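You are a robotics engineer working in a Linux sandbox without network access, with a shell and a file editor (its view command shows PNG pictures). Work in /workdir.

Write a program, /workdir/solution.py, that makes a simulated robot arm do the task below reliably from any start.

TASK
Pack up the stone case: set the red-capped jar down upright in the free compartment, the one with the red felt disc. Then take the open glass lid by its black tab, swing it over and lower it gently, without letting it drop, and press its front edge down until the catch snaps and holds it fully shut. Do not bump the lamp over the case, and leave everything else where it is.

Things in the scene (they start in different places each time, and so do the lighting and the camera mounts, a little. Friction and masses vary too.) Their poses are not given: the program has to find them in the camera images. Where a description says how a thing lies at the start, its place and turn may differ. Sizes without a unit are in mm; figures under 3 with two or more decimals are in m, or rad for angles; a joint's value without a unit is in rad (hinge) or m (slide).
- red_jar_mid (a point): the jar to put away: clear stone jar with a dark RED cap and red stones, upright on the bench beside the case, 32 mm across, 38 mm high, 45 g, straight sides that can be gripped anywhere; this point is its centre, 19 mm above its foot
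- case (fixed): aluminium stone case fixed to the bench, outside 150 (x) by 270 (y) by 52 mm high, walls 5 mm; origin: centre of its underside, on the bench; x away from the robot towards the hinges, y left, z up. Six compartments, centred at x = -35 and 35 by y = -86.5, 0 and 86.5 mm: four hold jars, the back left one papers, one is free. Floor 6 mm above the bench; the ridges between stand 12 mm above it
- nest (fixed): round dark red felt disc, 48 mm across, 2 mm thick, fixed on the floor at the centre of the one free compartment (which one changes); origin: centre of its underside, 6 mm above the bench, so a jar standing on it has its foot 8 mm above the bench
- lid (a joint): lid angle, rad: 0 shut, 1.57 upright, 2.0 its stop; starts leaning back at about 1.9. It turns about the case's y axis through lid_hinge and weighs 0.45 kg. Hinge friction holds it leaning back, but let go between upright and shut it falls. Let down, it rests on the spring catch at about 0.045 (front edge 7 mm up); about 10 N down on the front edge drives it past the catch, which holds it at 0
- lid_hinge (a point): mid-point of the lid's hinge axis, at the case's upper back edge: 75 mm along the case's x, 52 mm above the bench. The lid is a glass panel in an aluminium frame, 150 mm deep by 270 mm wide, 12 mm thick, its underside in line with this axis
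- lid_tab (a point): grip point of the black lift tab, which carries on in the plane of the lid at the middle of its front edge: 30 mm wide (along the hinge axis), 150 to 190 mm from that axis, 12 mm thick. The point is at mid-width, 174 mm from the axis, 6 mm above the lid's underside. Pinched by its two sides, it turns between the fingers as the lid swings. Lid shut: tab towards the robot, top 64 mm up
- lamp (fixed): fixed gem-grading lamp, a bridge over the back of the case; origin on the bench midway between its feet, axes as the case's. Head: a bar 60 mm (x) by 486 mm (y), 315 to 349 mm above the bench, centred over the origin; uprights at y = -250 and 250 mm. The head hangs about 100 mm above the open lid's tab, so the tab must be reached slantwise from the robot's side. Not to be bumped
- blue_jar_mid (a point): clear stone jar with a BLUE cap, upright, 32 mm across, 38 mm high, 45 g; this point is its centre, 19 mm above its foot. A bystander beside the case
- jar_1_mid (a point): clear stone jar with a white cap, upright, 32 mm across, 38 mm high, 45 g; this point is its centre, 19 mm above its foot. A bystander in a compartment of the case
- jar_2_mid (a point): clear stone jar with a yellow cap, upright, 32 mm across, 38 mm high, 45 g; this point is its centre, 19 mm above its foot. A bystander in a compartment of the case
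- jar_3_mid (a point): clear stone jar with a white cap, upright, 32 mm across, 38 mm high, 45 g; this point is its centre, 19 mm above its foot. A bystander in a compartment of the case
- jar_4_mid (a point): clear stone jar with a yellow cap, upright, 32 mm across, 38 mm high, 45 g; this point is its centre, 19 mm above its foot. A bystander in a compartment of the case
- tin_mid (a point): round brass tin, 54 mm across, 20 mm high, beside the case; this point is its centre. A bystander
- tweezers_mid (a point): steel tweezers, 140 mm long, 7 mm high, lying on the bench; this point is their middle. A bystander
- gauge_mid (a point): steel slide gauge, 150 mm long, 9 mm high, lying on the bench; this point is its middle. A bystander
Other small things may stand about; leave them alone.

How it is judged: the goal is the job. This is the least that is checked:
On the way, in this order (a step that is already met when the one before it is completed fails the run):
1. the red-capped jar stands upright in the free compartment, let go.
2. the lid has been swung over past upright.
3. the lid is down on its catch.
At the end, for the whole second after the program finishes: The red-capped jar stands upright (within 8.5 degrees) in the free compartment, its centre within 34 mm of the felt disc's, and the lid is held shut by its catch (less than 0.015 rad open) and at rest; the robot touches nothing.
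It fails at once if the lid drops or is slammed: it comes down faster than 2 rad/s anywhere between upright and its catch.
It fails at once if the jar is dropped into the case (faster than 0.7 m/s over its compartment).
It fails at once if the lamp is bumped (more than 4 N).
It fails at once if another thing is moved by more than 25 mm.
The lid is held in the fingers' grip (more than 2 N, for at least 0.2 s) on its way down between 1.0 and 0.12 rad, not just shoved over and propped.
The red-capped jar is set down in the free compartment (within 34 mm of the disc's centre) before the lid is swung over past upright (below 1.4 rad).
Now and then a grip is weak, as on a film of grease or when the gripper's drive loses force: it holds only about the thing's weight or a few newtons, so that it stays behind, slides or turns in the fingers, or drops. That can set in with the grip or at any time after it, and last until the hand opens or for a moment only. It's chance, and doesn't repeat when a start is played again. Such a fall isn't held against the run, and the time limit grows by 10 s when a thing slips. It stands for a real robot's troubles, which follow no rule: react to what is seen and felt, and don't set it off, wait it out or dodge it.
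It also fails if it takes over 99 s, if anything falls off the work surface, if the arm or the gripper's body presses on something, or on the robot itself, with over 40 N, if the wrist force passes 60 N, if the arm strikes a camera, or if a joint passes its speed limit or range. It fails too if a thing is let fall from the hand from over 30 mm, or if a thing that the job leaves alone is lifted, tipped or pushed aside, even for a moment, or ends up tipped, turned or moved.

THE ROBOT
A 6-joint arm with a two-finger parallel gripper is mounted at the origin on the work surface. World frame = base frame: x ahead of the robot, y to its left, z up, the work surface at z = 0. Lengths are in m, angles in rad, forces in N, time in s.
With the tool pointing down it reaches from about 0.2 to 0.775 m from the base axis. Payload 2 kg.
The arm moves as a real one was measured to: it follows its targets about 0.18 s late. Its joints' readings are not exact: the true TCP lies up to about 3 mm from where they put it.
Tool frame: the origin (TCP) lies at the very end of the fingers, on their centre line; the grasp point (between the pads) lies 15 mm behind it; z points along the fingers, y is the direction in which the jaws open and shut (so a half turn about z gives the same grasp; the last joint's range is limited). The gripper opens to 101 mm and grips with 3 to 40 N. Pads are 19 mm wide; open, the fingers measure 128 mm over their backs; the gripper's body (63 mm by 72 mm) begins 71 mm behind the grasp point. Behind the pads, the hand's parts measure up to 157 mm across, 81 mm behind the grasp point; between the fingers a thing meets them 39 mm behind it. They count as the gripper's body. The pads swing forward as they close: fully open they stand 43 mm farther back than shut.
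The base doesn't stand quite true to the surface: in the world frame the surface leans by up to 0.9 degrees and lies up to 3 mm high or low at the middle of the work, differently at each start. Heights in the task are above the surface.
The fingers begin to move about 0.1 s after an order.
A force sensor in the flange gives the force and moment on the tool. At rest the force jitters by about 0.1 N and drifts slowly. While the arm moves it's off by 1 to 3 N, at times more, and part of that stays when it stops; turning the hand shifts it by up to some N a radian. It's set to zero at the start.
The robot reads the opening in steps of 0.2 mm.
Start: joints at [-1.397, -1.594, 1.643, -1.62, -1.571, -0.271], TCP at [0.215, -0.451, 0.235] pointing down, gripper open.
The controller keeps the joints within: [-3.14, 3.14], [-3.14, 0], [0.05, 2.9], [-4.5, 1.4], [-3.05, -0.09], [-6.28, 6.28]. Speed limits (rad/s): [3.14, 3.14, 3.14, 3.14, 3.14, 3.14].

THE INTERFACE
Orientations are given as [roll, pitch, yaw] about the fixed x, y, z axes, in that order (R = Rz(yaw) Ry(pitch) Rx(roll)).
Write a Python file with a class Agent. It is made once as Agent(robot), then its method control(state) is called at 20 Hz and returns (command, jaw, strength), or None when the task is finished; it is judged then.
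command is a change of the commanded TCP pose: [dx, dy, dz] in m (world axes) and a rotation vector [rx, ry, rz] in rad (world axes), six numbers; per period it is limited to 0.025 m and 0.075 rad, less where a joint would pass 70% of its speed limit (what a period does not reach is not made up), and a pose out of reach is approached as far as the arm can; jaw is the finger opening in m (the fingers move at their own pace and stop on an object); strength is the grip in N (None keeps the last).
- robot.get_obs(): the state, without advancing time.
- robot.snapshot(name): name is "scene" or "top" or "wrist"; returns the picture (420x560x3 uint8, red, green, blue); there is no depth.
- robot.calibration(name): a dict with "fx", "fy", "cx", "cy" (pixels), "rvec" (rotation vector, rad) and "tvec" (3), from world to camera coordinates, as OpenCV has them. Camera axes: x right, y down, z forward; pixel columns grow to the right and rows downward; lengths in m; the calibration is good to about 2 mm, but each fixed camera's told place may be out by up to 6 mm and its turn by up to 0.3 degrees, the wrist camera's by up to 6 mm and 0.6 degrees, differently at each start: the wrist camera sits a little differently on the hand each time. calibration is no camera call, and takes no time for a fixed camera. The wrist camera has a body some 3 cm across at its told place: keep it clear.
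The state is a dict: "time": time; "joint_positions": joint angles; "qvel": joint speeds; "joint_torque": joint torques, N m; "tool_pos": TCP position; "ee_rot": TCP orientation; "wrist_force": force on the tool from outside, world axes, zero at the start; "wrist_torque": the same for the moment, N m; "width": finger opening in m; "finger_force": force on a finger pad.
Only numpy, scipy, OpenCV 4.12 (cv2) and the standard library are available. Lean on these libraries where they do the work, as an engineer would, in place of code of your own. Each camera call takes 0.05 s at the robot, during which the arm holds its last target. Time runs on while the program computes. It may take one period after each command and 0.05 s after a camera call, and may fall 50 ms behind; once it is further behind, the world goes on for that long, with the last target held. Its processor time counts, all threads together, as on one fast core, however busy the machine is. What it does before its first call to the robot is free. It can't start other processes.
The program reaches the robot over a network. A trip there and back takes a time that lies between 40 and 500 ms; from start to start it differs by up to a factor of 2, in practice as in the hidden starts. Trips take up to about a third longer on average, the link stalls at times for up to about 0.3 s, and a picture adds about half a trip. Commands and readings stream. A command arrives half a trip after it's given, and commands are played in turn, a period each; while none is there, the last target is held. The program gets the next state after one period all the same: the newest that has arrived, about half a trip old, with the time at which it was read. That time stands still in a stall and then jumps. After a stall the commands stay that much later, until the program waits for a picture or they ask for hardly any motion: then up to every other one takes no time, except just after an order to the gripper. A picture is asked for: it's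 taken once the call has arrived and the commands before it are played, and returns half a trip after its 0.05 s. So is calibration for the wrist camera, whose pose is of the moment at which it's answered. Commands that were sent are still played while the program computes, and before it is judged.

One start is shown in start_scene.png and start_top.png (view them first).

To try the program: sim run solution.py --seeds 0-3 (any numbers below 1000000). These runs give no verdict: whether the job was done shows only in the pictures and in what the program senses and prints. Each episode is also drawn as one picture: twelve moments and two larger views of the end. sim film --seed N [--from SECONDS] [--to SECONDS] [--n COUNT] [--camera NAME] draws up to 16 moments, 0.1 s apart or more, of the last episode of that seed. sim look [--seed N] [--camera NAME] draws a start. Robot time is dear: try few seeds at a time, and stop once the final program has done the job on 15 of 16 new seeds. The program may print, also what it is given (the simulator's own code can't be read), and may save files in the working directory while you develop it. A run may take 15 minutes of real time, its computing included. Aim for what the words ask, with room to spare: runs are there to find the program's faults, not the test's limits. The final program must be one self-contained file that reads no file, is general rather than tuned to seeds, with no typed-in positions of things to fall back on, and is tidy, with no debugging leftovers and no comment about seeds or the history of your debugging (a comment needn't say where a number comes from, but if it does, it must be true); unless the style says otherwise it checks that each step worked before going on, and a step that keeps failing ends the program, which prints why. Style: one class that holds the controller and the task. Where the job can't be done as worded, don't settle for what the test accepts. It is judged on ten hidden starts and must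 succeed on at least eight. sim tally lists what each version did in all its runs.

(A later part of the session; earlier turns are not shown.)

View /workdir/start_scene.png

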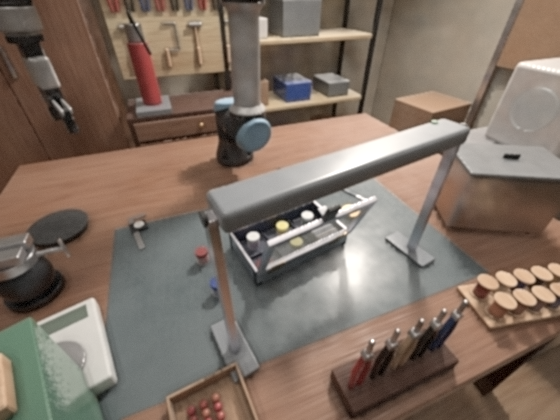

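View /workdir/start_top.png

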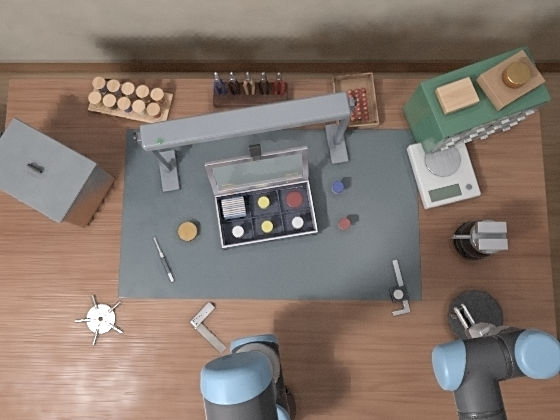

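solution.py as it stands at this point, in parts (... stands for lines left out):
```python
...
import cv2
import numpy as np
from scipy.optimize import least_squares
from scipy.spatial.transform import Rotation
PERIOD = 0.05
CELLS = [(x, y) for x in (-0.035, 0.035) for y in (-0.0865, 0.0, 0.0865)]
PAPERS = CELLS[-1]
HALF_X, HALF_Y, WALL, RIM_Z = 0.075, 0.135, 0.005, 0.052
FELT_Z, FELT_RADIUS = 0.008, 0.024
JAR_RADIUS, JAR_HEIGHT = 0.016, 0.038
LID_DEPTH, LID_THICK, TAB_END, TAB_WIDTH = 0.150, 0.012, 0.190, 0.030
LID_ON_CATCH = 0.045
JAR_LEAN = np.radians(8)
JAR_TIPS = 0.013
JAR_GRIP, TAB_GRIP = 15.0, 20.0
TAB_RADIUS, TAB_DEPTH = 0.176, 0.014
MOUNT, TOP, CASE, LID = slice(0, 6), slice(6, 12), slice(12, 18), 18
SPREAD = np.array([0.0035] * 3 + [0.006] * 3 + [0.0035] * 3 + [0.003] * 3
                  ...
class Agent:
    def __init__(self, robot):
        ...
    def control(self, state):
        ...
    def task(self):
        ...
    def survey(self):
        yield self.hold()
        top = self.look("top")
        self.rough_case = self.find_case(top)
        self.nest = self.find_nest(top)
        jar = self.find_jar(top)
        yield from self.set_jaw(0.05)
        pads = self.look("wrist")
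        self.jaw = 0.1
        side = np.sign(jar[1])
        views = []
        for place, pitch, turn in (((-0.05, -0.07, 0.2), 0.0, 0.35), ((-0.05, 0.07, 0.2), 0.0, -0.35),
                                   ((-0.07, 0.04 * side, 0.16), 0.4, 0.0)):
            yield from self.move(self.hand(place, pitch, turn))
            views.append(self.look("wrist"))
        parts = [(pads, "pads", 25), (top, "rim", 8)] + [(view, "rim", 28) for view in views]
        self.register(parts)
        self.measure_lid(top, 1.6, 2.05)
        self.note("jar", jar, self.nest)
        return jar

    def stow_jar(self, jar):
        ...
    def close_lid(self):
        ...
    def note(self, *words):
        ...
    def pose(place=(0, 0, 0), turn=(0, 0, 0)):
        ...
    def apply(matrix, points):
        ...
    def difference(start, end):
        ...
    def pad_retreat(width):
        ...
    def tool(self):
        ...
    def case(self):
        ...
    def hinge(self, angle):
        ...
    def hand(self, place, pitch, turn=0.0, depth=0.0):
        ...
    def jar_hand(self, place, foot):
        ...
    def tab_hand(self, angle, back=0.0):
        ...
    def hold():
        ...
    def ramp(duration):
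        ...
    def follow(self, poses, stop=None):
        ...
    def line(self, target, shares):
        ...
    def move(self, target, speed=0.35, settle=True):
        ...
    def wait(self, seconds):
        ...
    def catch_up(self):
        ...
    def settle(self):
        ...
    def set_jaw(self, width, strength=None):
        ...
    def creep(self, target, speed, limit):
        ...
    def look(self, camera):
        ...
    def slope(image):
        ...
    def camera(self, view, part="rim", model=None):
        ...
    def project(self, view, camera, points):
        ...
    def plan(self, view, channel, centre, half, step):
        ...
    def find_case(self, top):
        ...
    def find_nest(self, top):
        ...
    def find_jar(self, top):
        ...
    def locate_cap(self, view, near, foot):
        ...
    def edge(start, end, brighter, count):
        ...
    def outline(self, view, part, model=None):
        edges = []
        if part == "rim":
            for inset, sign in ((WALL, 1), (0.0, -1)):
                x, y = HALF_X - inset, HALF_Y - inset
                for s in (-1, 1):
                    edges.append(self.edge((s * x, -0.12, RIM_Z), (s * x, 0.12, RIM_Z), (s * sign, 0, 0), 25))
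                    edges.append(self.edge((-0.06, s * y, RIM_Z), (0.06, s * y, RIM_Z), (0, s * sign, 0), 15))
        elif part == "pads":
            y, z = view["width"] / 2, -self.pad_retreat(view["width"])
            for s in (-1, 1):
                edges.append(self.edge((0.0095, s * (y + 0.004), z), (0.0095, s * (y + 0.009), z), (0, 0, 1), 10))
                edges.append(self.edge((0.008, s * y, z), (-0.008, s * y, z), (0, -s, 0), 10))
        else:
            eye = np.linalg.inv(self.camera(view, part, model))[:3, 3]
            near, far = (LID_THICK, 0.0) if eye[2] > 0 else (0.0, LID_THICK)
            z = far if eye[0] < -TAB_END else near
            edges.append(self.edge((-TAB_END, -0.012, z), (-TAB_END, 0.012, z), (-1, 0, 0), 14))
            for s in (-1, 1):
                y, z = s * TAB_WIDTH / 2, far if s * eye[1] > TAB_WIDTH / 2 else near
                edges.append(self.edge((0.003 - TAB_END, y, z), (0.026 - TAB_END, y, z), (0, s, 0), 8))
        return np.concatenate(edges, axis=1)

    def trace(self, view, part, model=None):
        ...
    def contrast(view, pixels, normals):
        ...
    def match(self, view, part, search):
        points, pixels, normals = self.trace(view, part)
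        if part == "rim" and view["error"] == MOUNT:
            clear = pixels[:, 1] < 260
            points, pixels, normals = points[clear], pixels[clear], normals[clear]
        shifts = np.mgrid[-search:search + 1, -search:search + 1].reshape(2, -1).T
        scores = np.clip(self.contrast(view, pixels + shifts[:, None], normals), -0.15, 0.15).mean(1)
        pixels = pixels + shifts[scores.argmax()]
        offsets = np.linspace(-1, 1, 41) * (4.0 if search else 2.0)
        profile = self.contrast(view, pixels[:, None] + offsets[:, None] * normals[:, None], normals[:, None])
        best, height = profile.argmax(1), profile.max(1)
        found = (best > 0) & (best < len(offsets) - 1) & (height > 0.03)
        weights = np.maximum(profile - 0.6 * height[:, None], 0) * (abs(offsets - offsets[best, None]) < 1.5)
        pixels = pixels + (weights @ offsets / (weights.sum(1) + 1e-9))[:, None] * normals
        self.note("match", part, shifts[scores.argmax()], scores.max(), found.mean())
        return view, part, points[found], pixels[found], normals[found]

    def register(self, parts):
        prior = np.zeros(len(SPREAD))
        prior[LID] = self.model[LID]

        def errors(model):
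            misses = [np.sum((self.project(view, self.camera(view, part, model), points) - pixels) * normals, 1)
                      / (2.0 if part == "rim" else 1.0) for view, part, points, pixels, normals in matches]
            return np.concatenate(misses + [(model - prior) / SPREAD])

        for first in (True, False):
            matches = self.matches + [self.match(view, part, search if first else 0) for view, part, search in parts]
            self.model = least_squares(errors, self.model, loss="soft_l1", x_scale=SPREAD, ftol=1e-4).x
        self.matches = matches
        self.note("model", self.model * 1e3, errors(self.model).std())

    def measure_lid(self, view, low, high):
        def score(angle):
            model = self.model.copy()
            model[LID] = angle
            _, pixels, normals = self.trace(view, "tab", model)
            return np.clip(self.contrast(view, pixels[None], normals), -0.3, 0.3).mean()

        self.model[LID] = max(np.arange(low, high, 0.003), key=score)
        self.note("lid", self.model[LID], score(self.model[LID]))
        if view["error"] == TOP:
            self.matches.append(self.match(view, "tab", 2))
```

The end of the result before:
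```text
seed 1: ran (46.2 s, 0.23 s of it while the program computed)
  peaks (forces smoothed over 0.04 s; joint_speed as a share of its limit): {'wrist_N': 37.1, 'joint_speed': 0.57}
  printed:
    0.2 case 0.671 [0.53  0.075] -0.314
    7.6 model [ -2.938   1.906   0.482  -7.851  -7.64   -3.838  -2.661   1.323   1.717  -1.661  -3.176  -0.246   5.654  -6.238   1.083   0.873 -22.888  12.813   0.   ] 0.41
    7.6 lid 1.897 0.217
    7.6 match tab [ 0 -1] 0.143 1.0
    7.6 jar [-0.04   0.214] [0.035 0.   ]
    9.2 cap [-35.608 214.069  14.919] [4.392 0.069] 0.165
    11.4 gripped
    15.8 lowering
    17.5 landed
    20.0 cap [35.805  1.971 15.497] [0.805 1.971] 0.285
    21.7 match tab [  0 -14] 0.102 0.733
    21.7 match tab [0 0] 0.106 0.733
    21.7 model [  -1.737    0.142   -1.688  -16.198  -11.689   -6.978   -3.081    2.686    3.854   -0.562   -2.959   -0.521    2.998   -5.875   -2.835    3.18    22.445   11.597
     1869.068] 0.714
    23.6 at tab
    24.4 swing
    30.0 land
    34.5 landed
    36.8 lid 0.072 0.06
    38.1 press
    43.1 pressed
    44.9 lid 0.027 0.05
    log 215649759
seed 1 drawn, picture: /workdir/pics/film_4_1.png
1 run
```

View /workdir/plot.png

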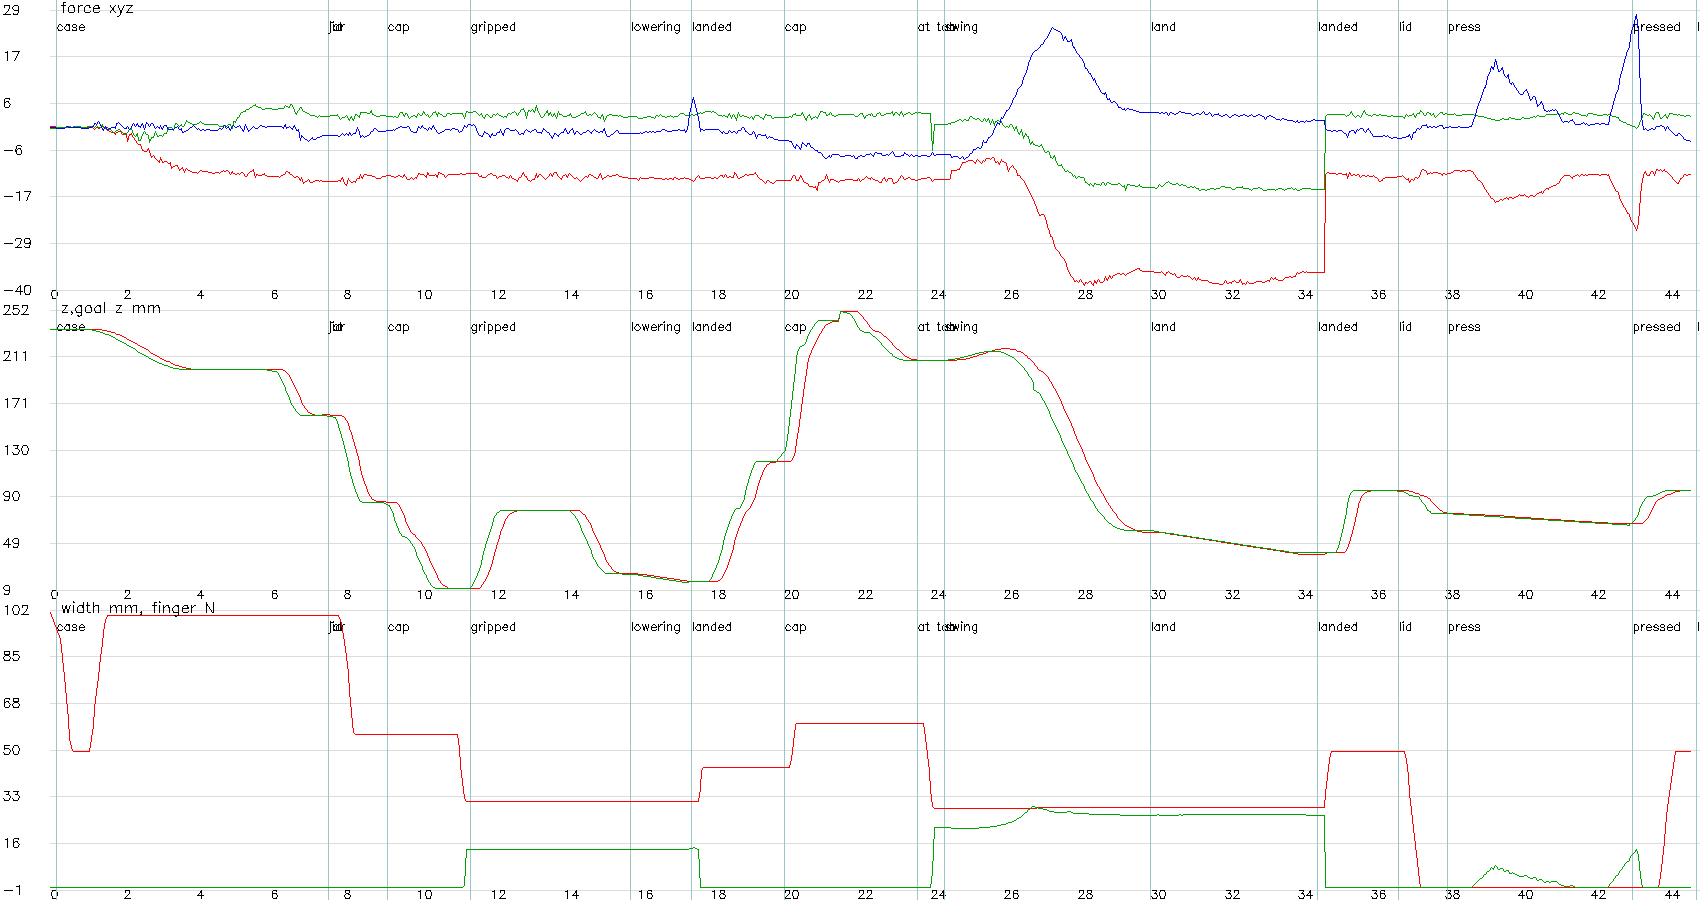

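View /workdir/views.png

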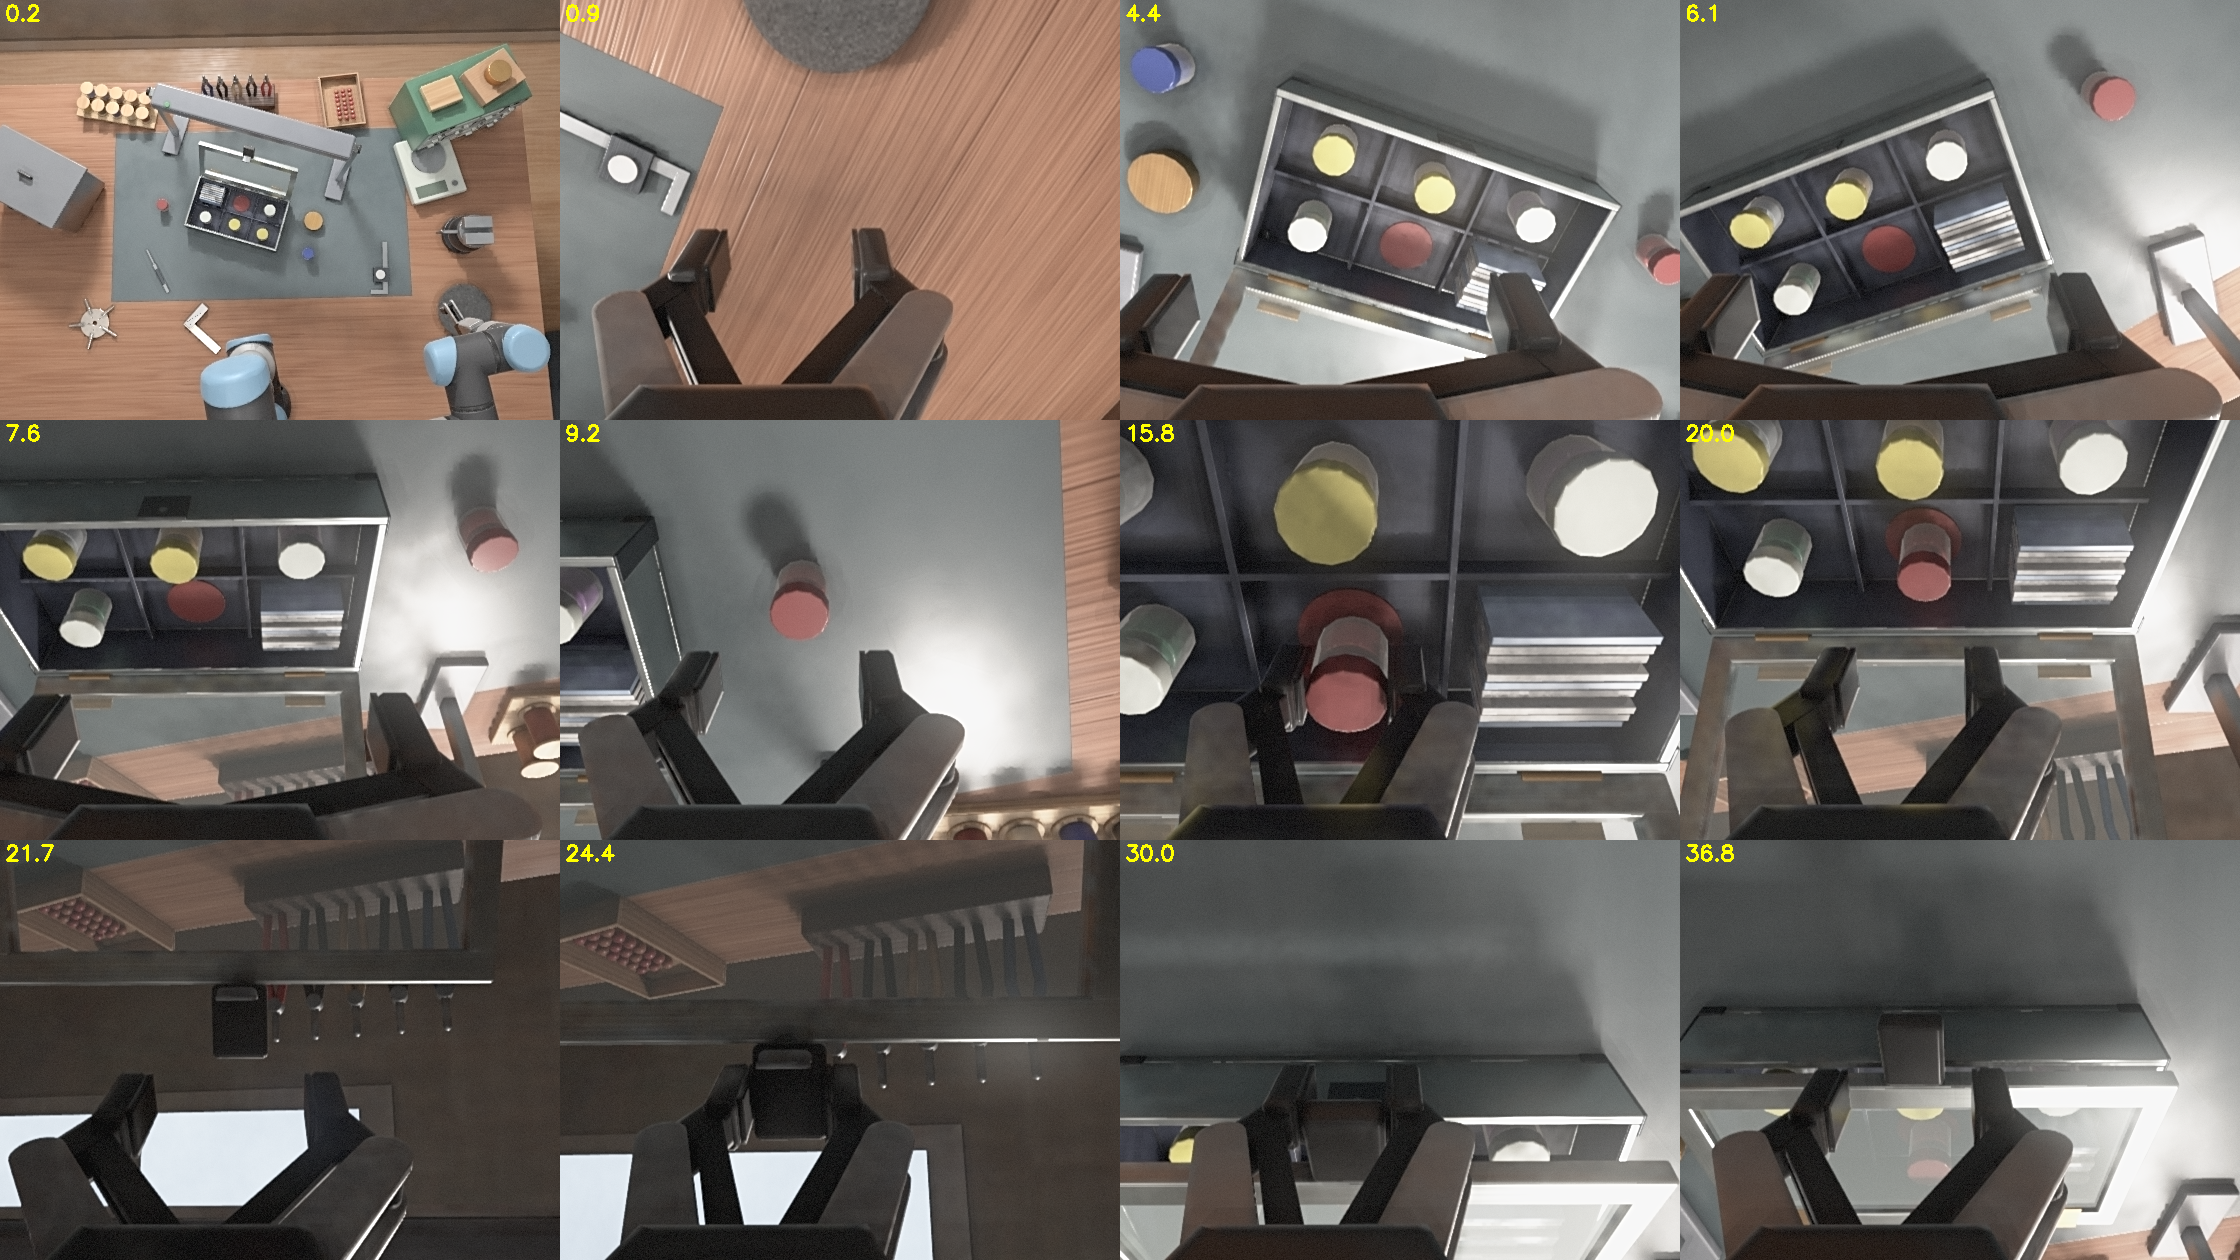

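```bash
cd /workdir; cat > replay.py <<'E'
import sys,pickle,glob,numpy as np,cv2,importlib
from scipy.spatial.transform import Rotation as Rot
import solution as S
np.set_printoptions(precision=2,suppress=True,linewidth=170)
def load(i):
    L,P,N=pickle.load(open('d/r_%s.pkl'%i,'rb'))
    class R:
        def get_obs(s):
            T=s.p[3]['tool'];return dict(tool_pos=T[:3,3],ee_rot=Rot.from_matrix(T[:3,:3]).as_euler('xyz'),width=s.p[3]['width'],time=s.p[0])
        def snapshot(s,c): return s.p[2]
        def calibration(s,c):
            K=s.p[3]['lens'];T=s.p[3]['told'];return dict(fx=K[0,0],fy=K[1,1],cx=K[0,2],cy=K[1,2],tvec=T[:3,3],rvec=Rot.from_matrix(T[:3,:3]).as_rotvec())
    r=R();r.p=P[0];A=S.Agent(r);A.note=print;V=[]
    for p in P: r.p=p;V.append(A.look(p[1]));V[-1]['t']=p[0];V[-1]['model']=p[4]
    A.rough_case=P[-1][5]
    return A,V,L
def draw(A,v,parts,M=()):
    im=cv2.resize(v['image'][:,:,::-1].astype('u1'),None,fx=2,fy=2,interpolation=cv2.INTER_CUBIC)
    for part in parts:
        for u in A.trace(v,part)[1]: cv2.circle(im,tuple(int(a) for a in np.clip(u*2+1,-99,9999)),2,(0,255,0),-1)
    for m in M:
        if m[0] is v:
            for u in m[3]: cv2.circle(im,tuple(int(a) for a in u*2+1),2,(0,0,255),-1)
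    return im
E
cat > t.py <<'E'
from replay import *
A,V,L=load(215649759)
A.register([(V[1],'pads',25),(V[0],'rim',8)]+[(v,'rim',28) for v in V[2:5]])
ims=[draw(A,V[i],['rim'],A.matches) for i in(2,3,4,7)]
cv2.imwrite('m.png',np.vstack([np.hstack(ims[:2]),np.hstack(ims[2:])]))
E
python3 t.py; sim film --seed 1 --from 24 --to 35.5 --n 12
```

View /workdir/m.png

```text
match pads [-10   8] 0.12309895868555791 0.925
match rim [0 0] 0.11259328809864644 0.86875
match rim [-17   9] 0.10325599745018843 1.0
match rim [-13  14] 0.1116321299774647 0.967741935483871
match rim [-19  13] 0.044597378278324884 0.68125
match pads [0 0] 0.12646466359118885 0.85
match rim [0 0] 0.11352226297998913 0.91875
match rim [0 0] 0.1416359458894541 0.9777777777777777
match rim [0 0] 0.14433724721778268 0.9886363636363636
match rim [0 0] 0.05011277427685341 0.5660377358490566
model [ -2.94   1.91   0.48  -7.85  -7.64  -3.84  -2.66   1.32   1.72  -1.66  -3.18  -0.25   5.65  -6.24   1.08   0.87 -22.89  12.81   0.  ] 0.41043099331383187
picture: /workdir/pics/part_0_1.png
```

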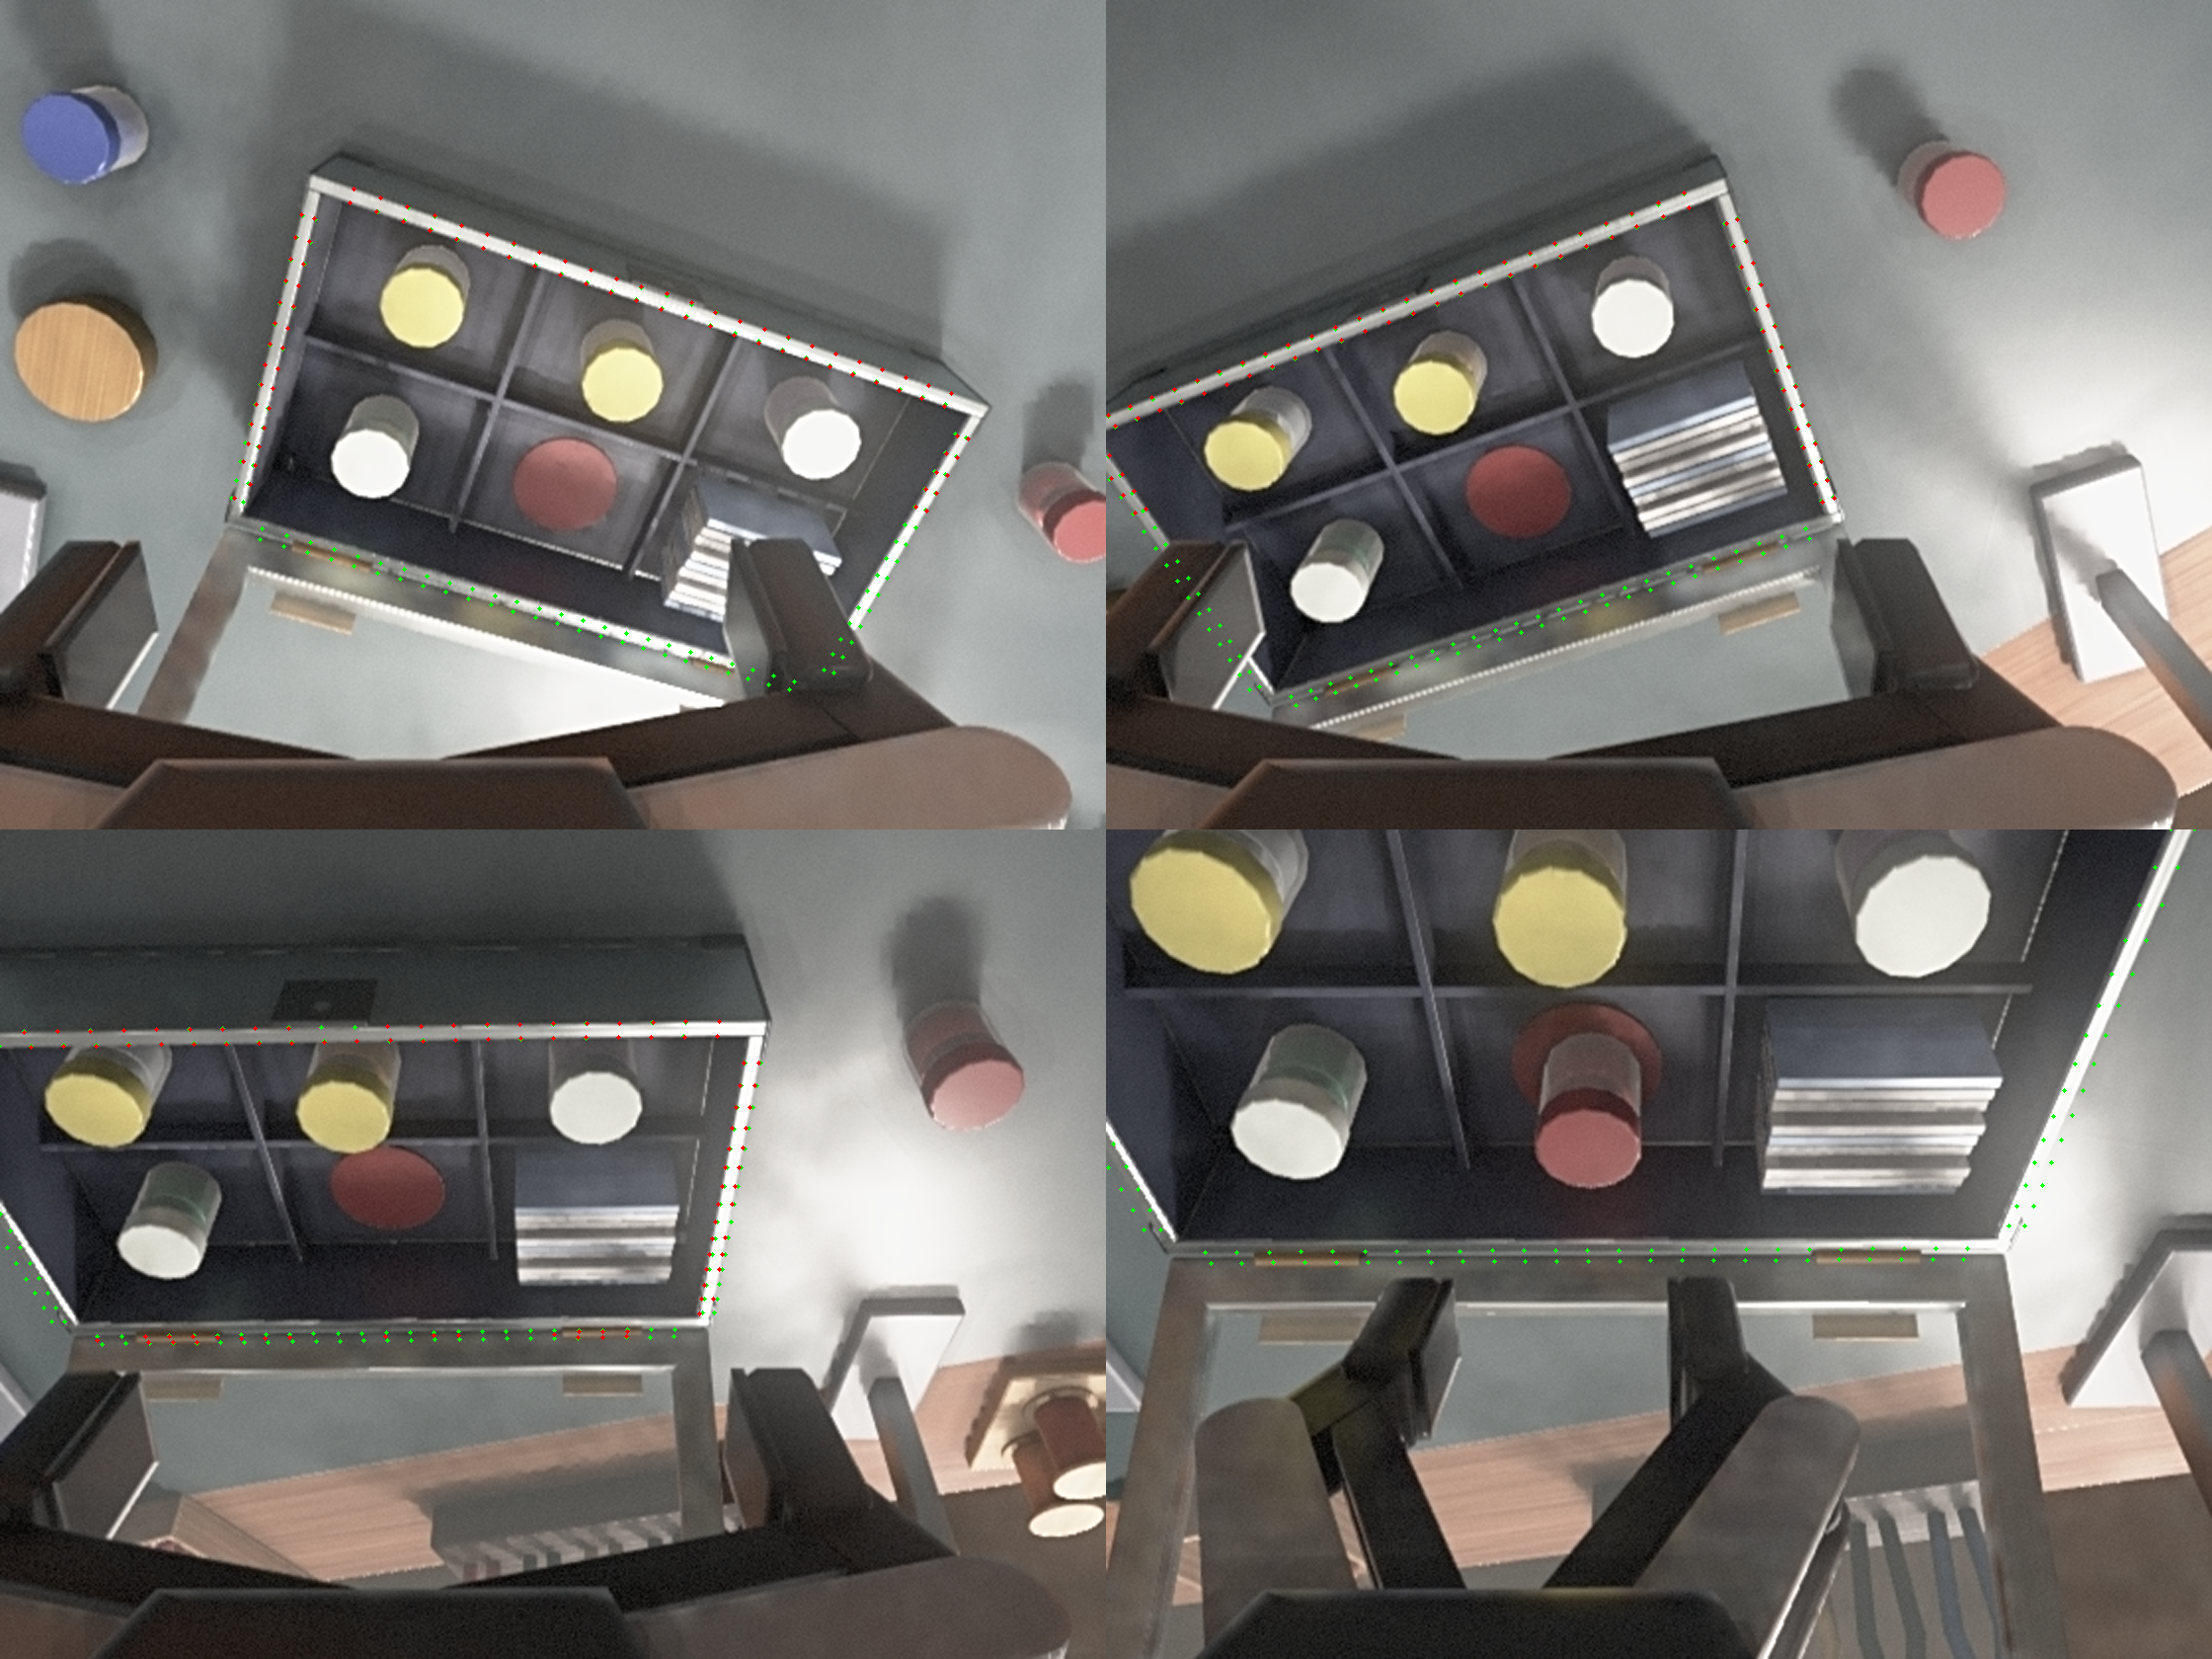

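View /workdir/pics/part_0_1.png

View /workdir/pics/film_4_1.png

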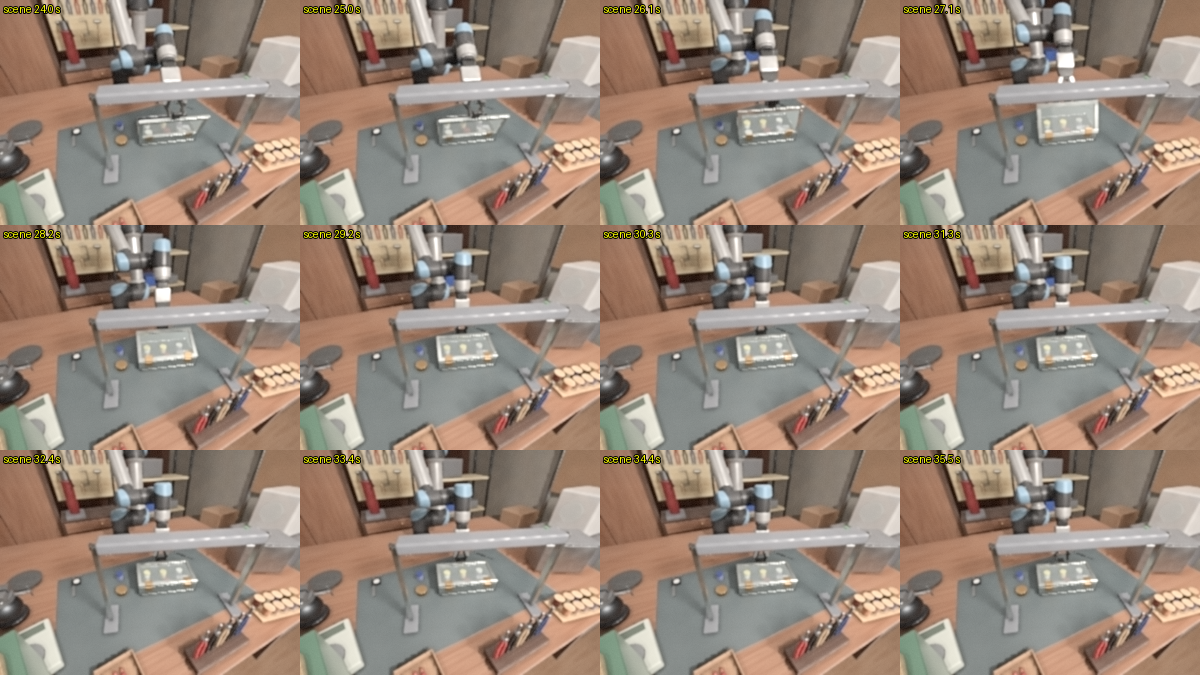

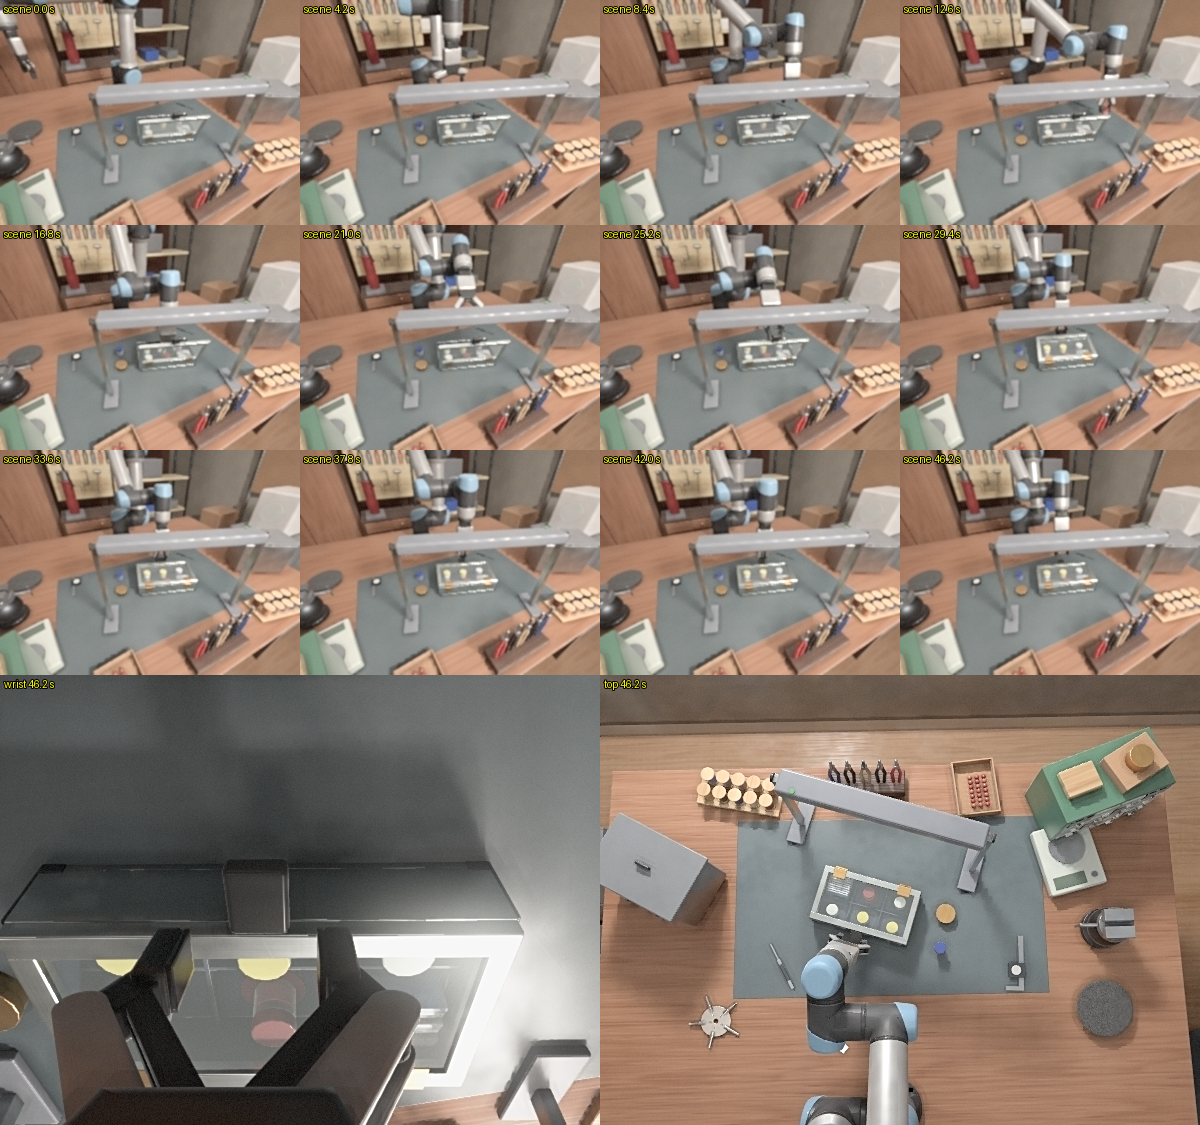

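```bash
cd /workdir; python3 - <<'E'
s=open('solution.py').read()
s=s.replace('''(((-0.05, -0.07, 0.2), 0.0, 0.35), ((-0.05, 0.07, 0.2), 0.0, -0.35),
                                   ((-0.07, 0.04 * side, 0.16), 0.4, 0.0))''','''(((-0.015, -0.03, 0.21), 0.0, 0.3), ((-0.015, 0.03, 0.21), 0.0, -0.3),
                                   ((-0.05, 0.0, 0.18), 0.4, 0.0))''')
s=s.replace("        side = np.sign(jar[1])\n","")
s=s.replace('''        parts = [(pads, "pads", 25), (top, "rim", 8)] + [(view, "rim", 28) for view in views]
        self.register(parts)
''','''        self.register([(pads, "pads", 25), (top, "rim", 8)])
        for view, search in zip(views, (25, 12, 12)):
            self.register([(view, "rim", search)])
''')
s=s.replace('''                    edges.append(self.edge((s * x, -0.12, RIM_Z), (s * x, 0.12, RIM_Z), (s * sign, 0, 0), 25))
''','''                    if inset or s < 0:
                        edges.append(self.edge((s * x, -0.12, RIM_Z), (s * x, 0.12, RIM_Z), (s * sign, 0, 0), 25))
''')
s=s.replace("clear = pixels[:, 1] < 260","clear = pixels[:, 1] < np.where(abs(pixels[:, 0] - 235) < 115, 340, 255)")
s=s.replace("(4.0 if search else 2.0)","(4.0 if search else 2.5)")
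a=s.index("    def register(");b=s.index("    def measure_lid")
s=s[:a]+'''    def register(self, parts):
        prior = np.zeros(len(SPREAD))
        prior[LID] = self.model[LID]

        def errors(model):
            rows = [(model - prior) / SPREAD]
            for view, part, points, pixels, normals in matches:
                miss = np.sum((self.project(view, self.camera(view, part, model), points) - pixels) * normals, 1)
                rows.append(np.arcsinh(miss) / (2.0 if part == "rim" else 1.0))
            return np.concatenate(rows)

        for first in (True, False, False):
            matches = self.matches + [self.match(view, part, search if first else 0) for view, part, search in parts]
            self.model = least_squares(errors, self.model, x_scale=SPREAD, ftol=1e-3).x
        self.matches = matches
        self.note("model", self.model * 1e3, errors(self.model).std())

'''+s[b:]
open('solution.py','w').write(s)
E
cat > t.py <<'E'
from replay import *
A,V,L=load(215649759)
A.register([(V[1],'pads',25),(V[0],'rim',8)])
for v,s in zip(V[2:5],(25,12,12)):A.register([(v,'rim',s)])
A.measure_lid(V[0],1.6,2.05)
A.register([(V[8],'tab',14)])
ims=[]
for i,lo,hi in ((9,1.7,2),(10,0,.4),(11,-.03,.12),(12,-.03,.12)):
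    A.measure_lid(V[i],lo,hi);ims.append(draw(A,V[i],['tab','pads'])[200:700,200:800])
    print('tcp in lid',A.apply(np.linalg.inv(A.case()@A.hinge(A.model[18])),V[i]['tool'][:3,3])*1e3)
cv2.imwrite('m.png',(255*(np.vstack([np.hstack(ims[:2]),np.hstack(ims[2:])])/255)**.6).astype('u1'))
E
python3 t.py
```

View /workdir/m.png

```text
match pads [-10   8] 0.12309895868555791 0.925
match rim [0 0] 0.13255122319735732 0.9259259259259259
match pads [0 0] 0.14175864509416566 1.0
match rim [0 0] 0.1386007691062147 0.9851851851851852
match pads [0 0] 0.14320557067469847 1.0
match rim [0 0] 0.14135954272069434 0.9925925925925926
model [-3.02  2.67 -4.74 -1.74 -1.42 -5.23 -0.    0.17  0.99 -0.28  0.04 -0.06 -0.78  0.04 -0.73 -0.06  0.44 14.47  0.  ] 0.2685790586272226
match rim [-12   7] 0.09630235583308336 0.8240740740740741
match rim [0 0] 0.13812989805969494 0.9629629629629629
match rim [0 0] 0.14741548942176932 0.9907407407407407
model [-3.11  3.36 -4.53  1.89 -1.12 -4.69 -3.59  2.59  0.28 -2.86 -3.92 -0.5   8.19 -6.91 -3.98  2.83  5.76  9.92  0.  ] 0.28982151401366113
match rim [-4 -2] 0.14712499535696147 0.9906542056074766
match rim [0 0] 0.14498457635197473 0.9906542056074766
match rim [0 0] 0.1451853728514212 0.9906542056074766
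model [ -1.08   1.65  -2.94  -8.27 -12.62  -1.97  -3.04   1.66   0.25  -1.86  -3.31  -0.03   5.2   -6.03  -4.94   5.62  10.92  16.06   0.  ] 0.338118782611412
match rim [0 1] 0.07745362851139417 0.8518518518518519
match rim [0 0] 0.10580789463963568 0.837037037037037
match rim [0 0] 0.10585943349243598 0.837037037037037
model [ -1.85   2.89  -1.21  -2.1  -10.27  -1.85  -3.1    1.81   0.49  -2.03  -3.32  -0.     5.09  -6.12  -2.82   6.91  17.06  16.9    0.  ] 0.37099841432471803
lid 1.8639999999999906 0.22449136426404373
match tab [ 0 -1] 0.14710087824855386 1.0
match tab [ 0 -1] 0.10587611899397993 0.7333333333333333
match tab [0 0] 0.10600998131095882 0.7333333333333333
match tab [0 0] 0.10601261383589757 0.7333333333333333
model [  -1.67    2.64   -1.53   -3.32  -10.87   -2.16   -3.08    2.03    1.24   -1.98   -3.34   -0.03    4.99   -6.06   -3.23    6.92   19.01   16.63 1863.78] 0.3777289397728249
lid 1.7779999999999971 0.15711229802736623
tcp in lid [-167.14   -0.11   36.25]
lid 0.135 0.052445778721602526
tcp in lid [-174.61   -0.82  -16.09]
lid 0.035999999999999976 0.051718504937071946
tcp in lid [-178.12    1.07   37.32]
lid 0.02099999999999999 0.02106939890606437
tcp in lid [-177.54    1.08   39.98]
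```

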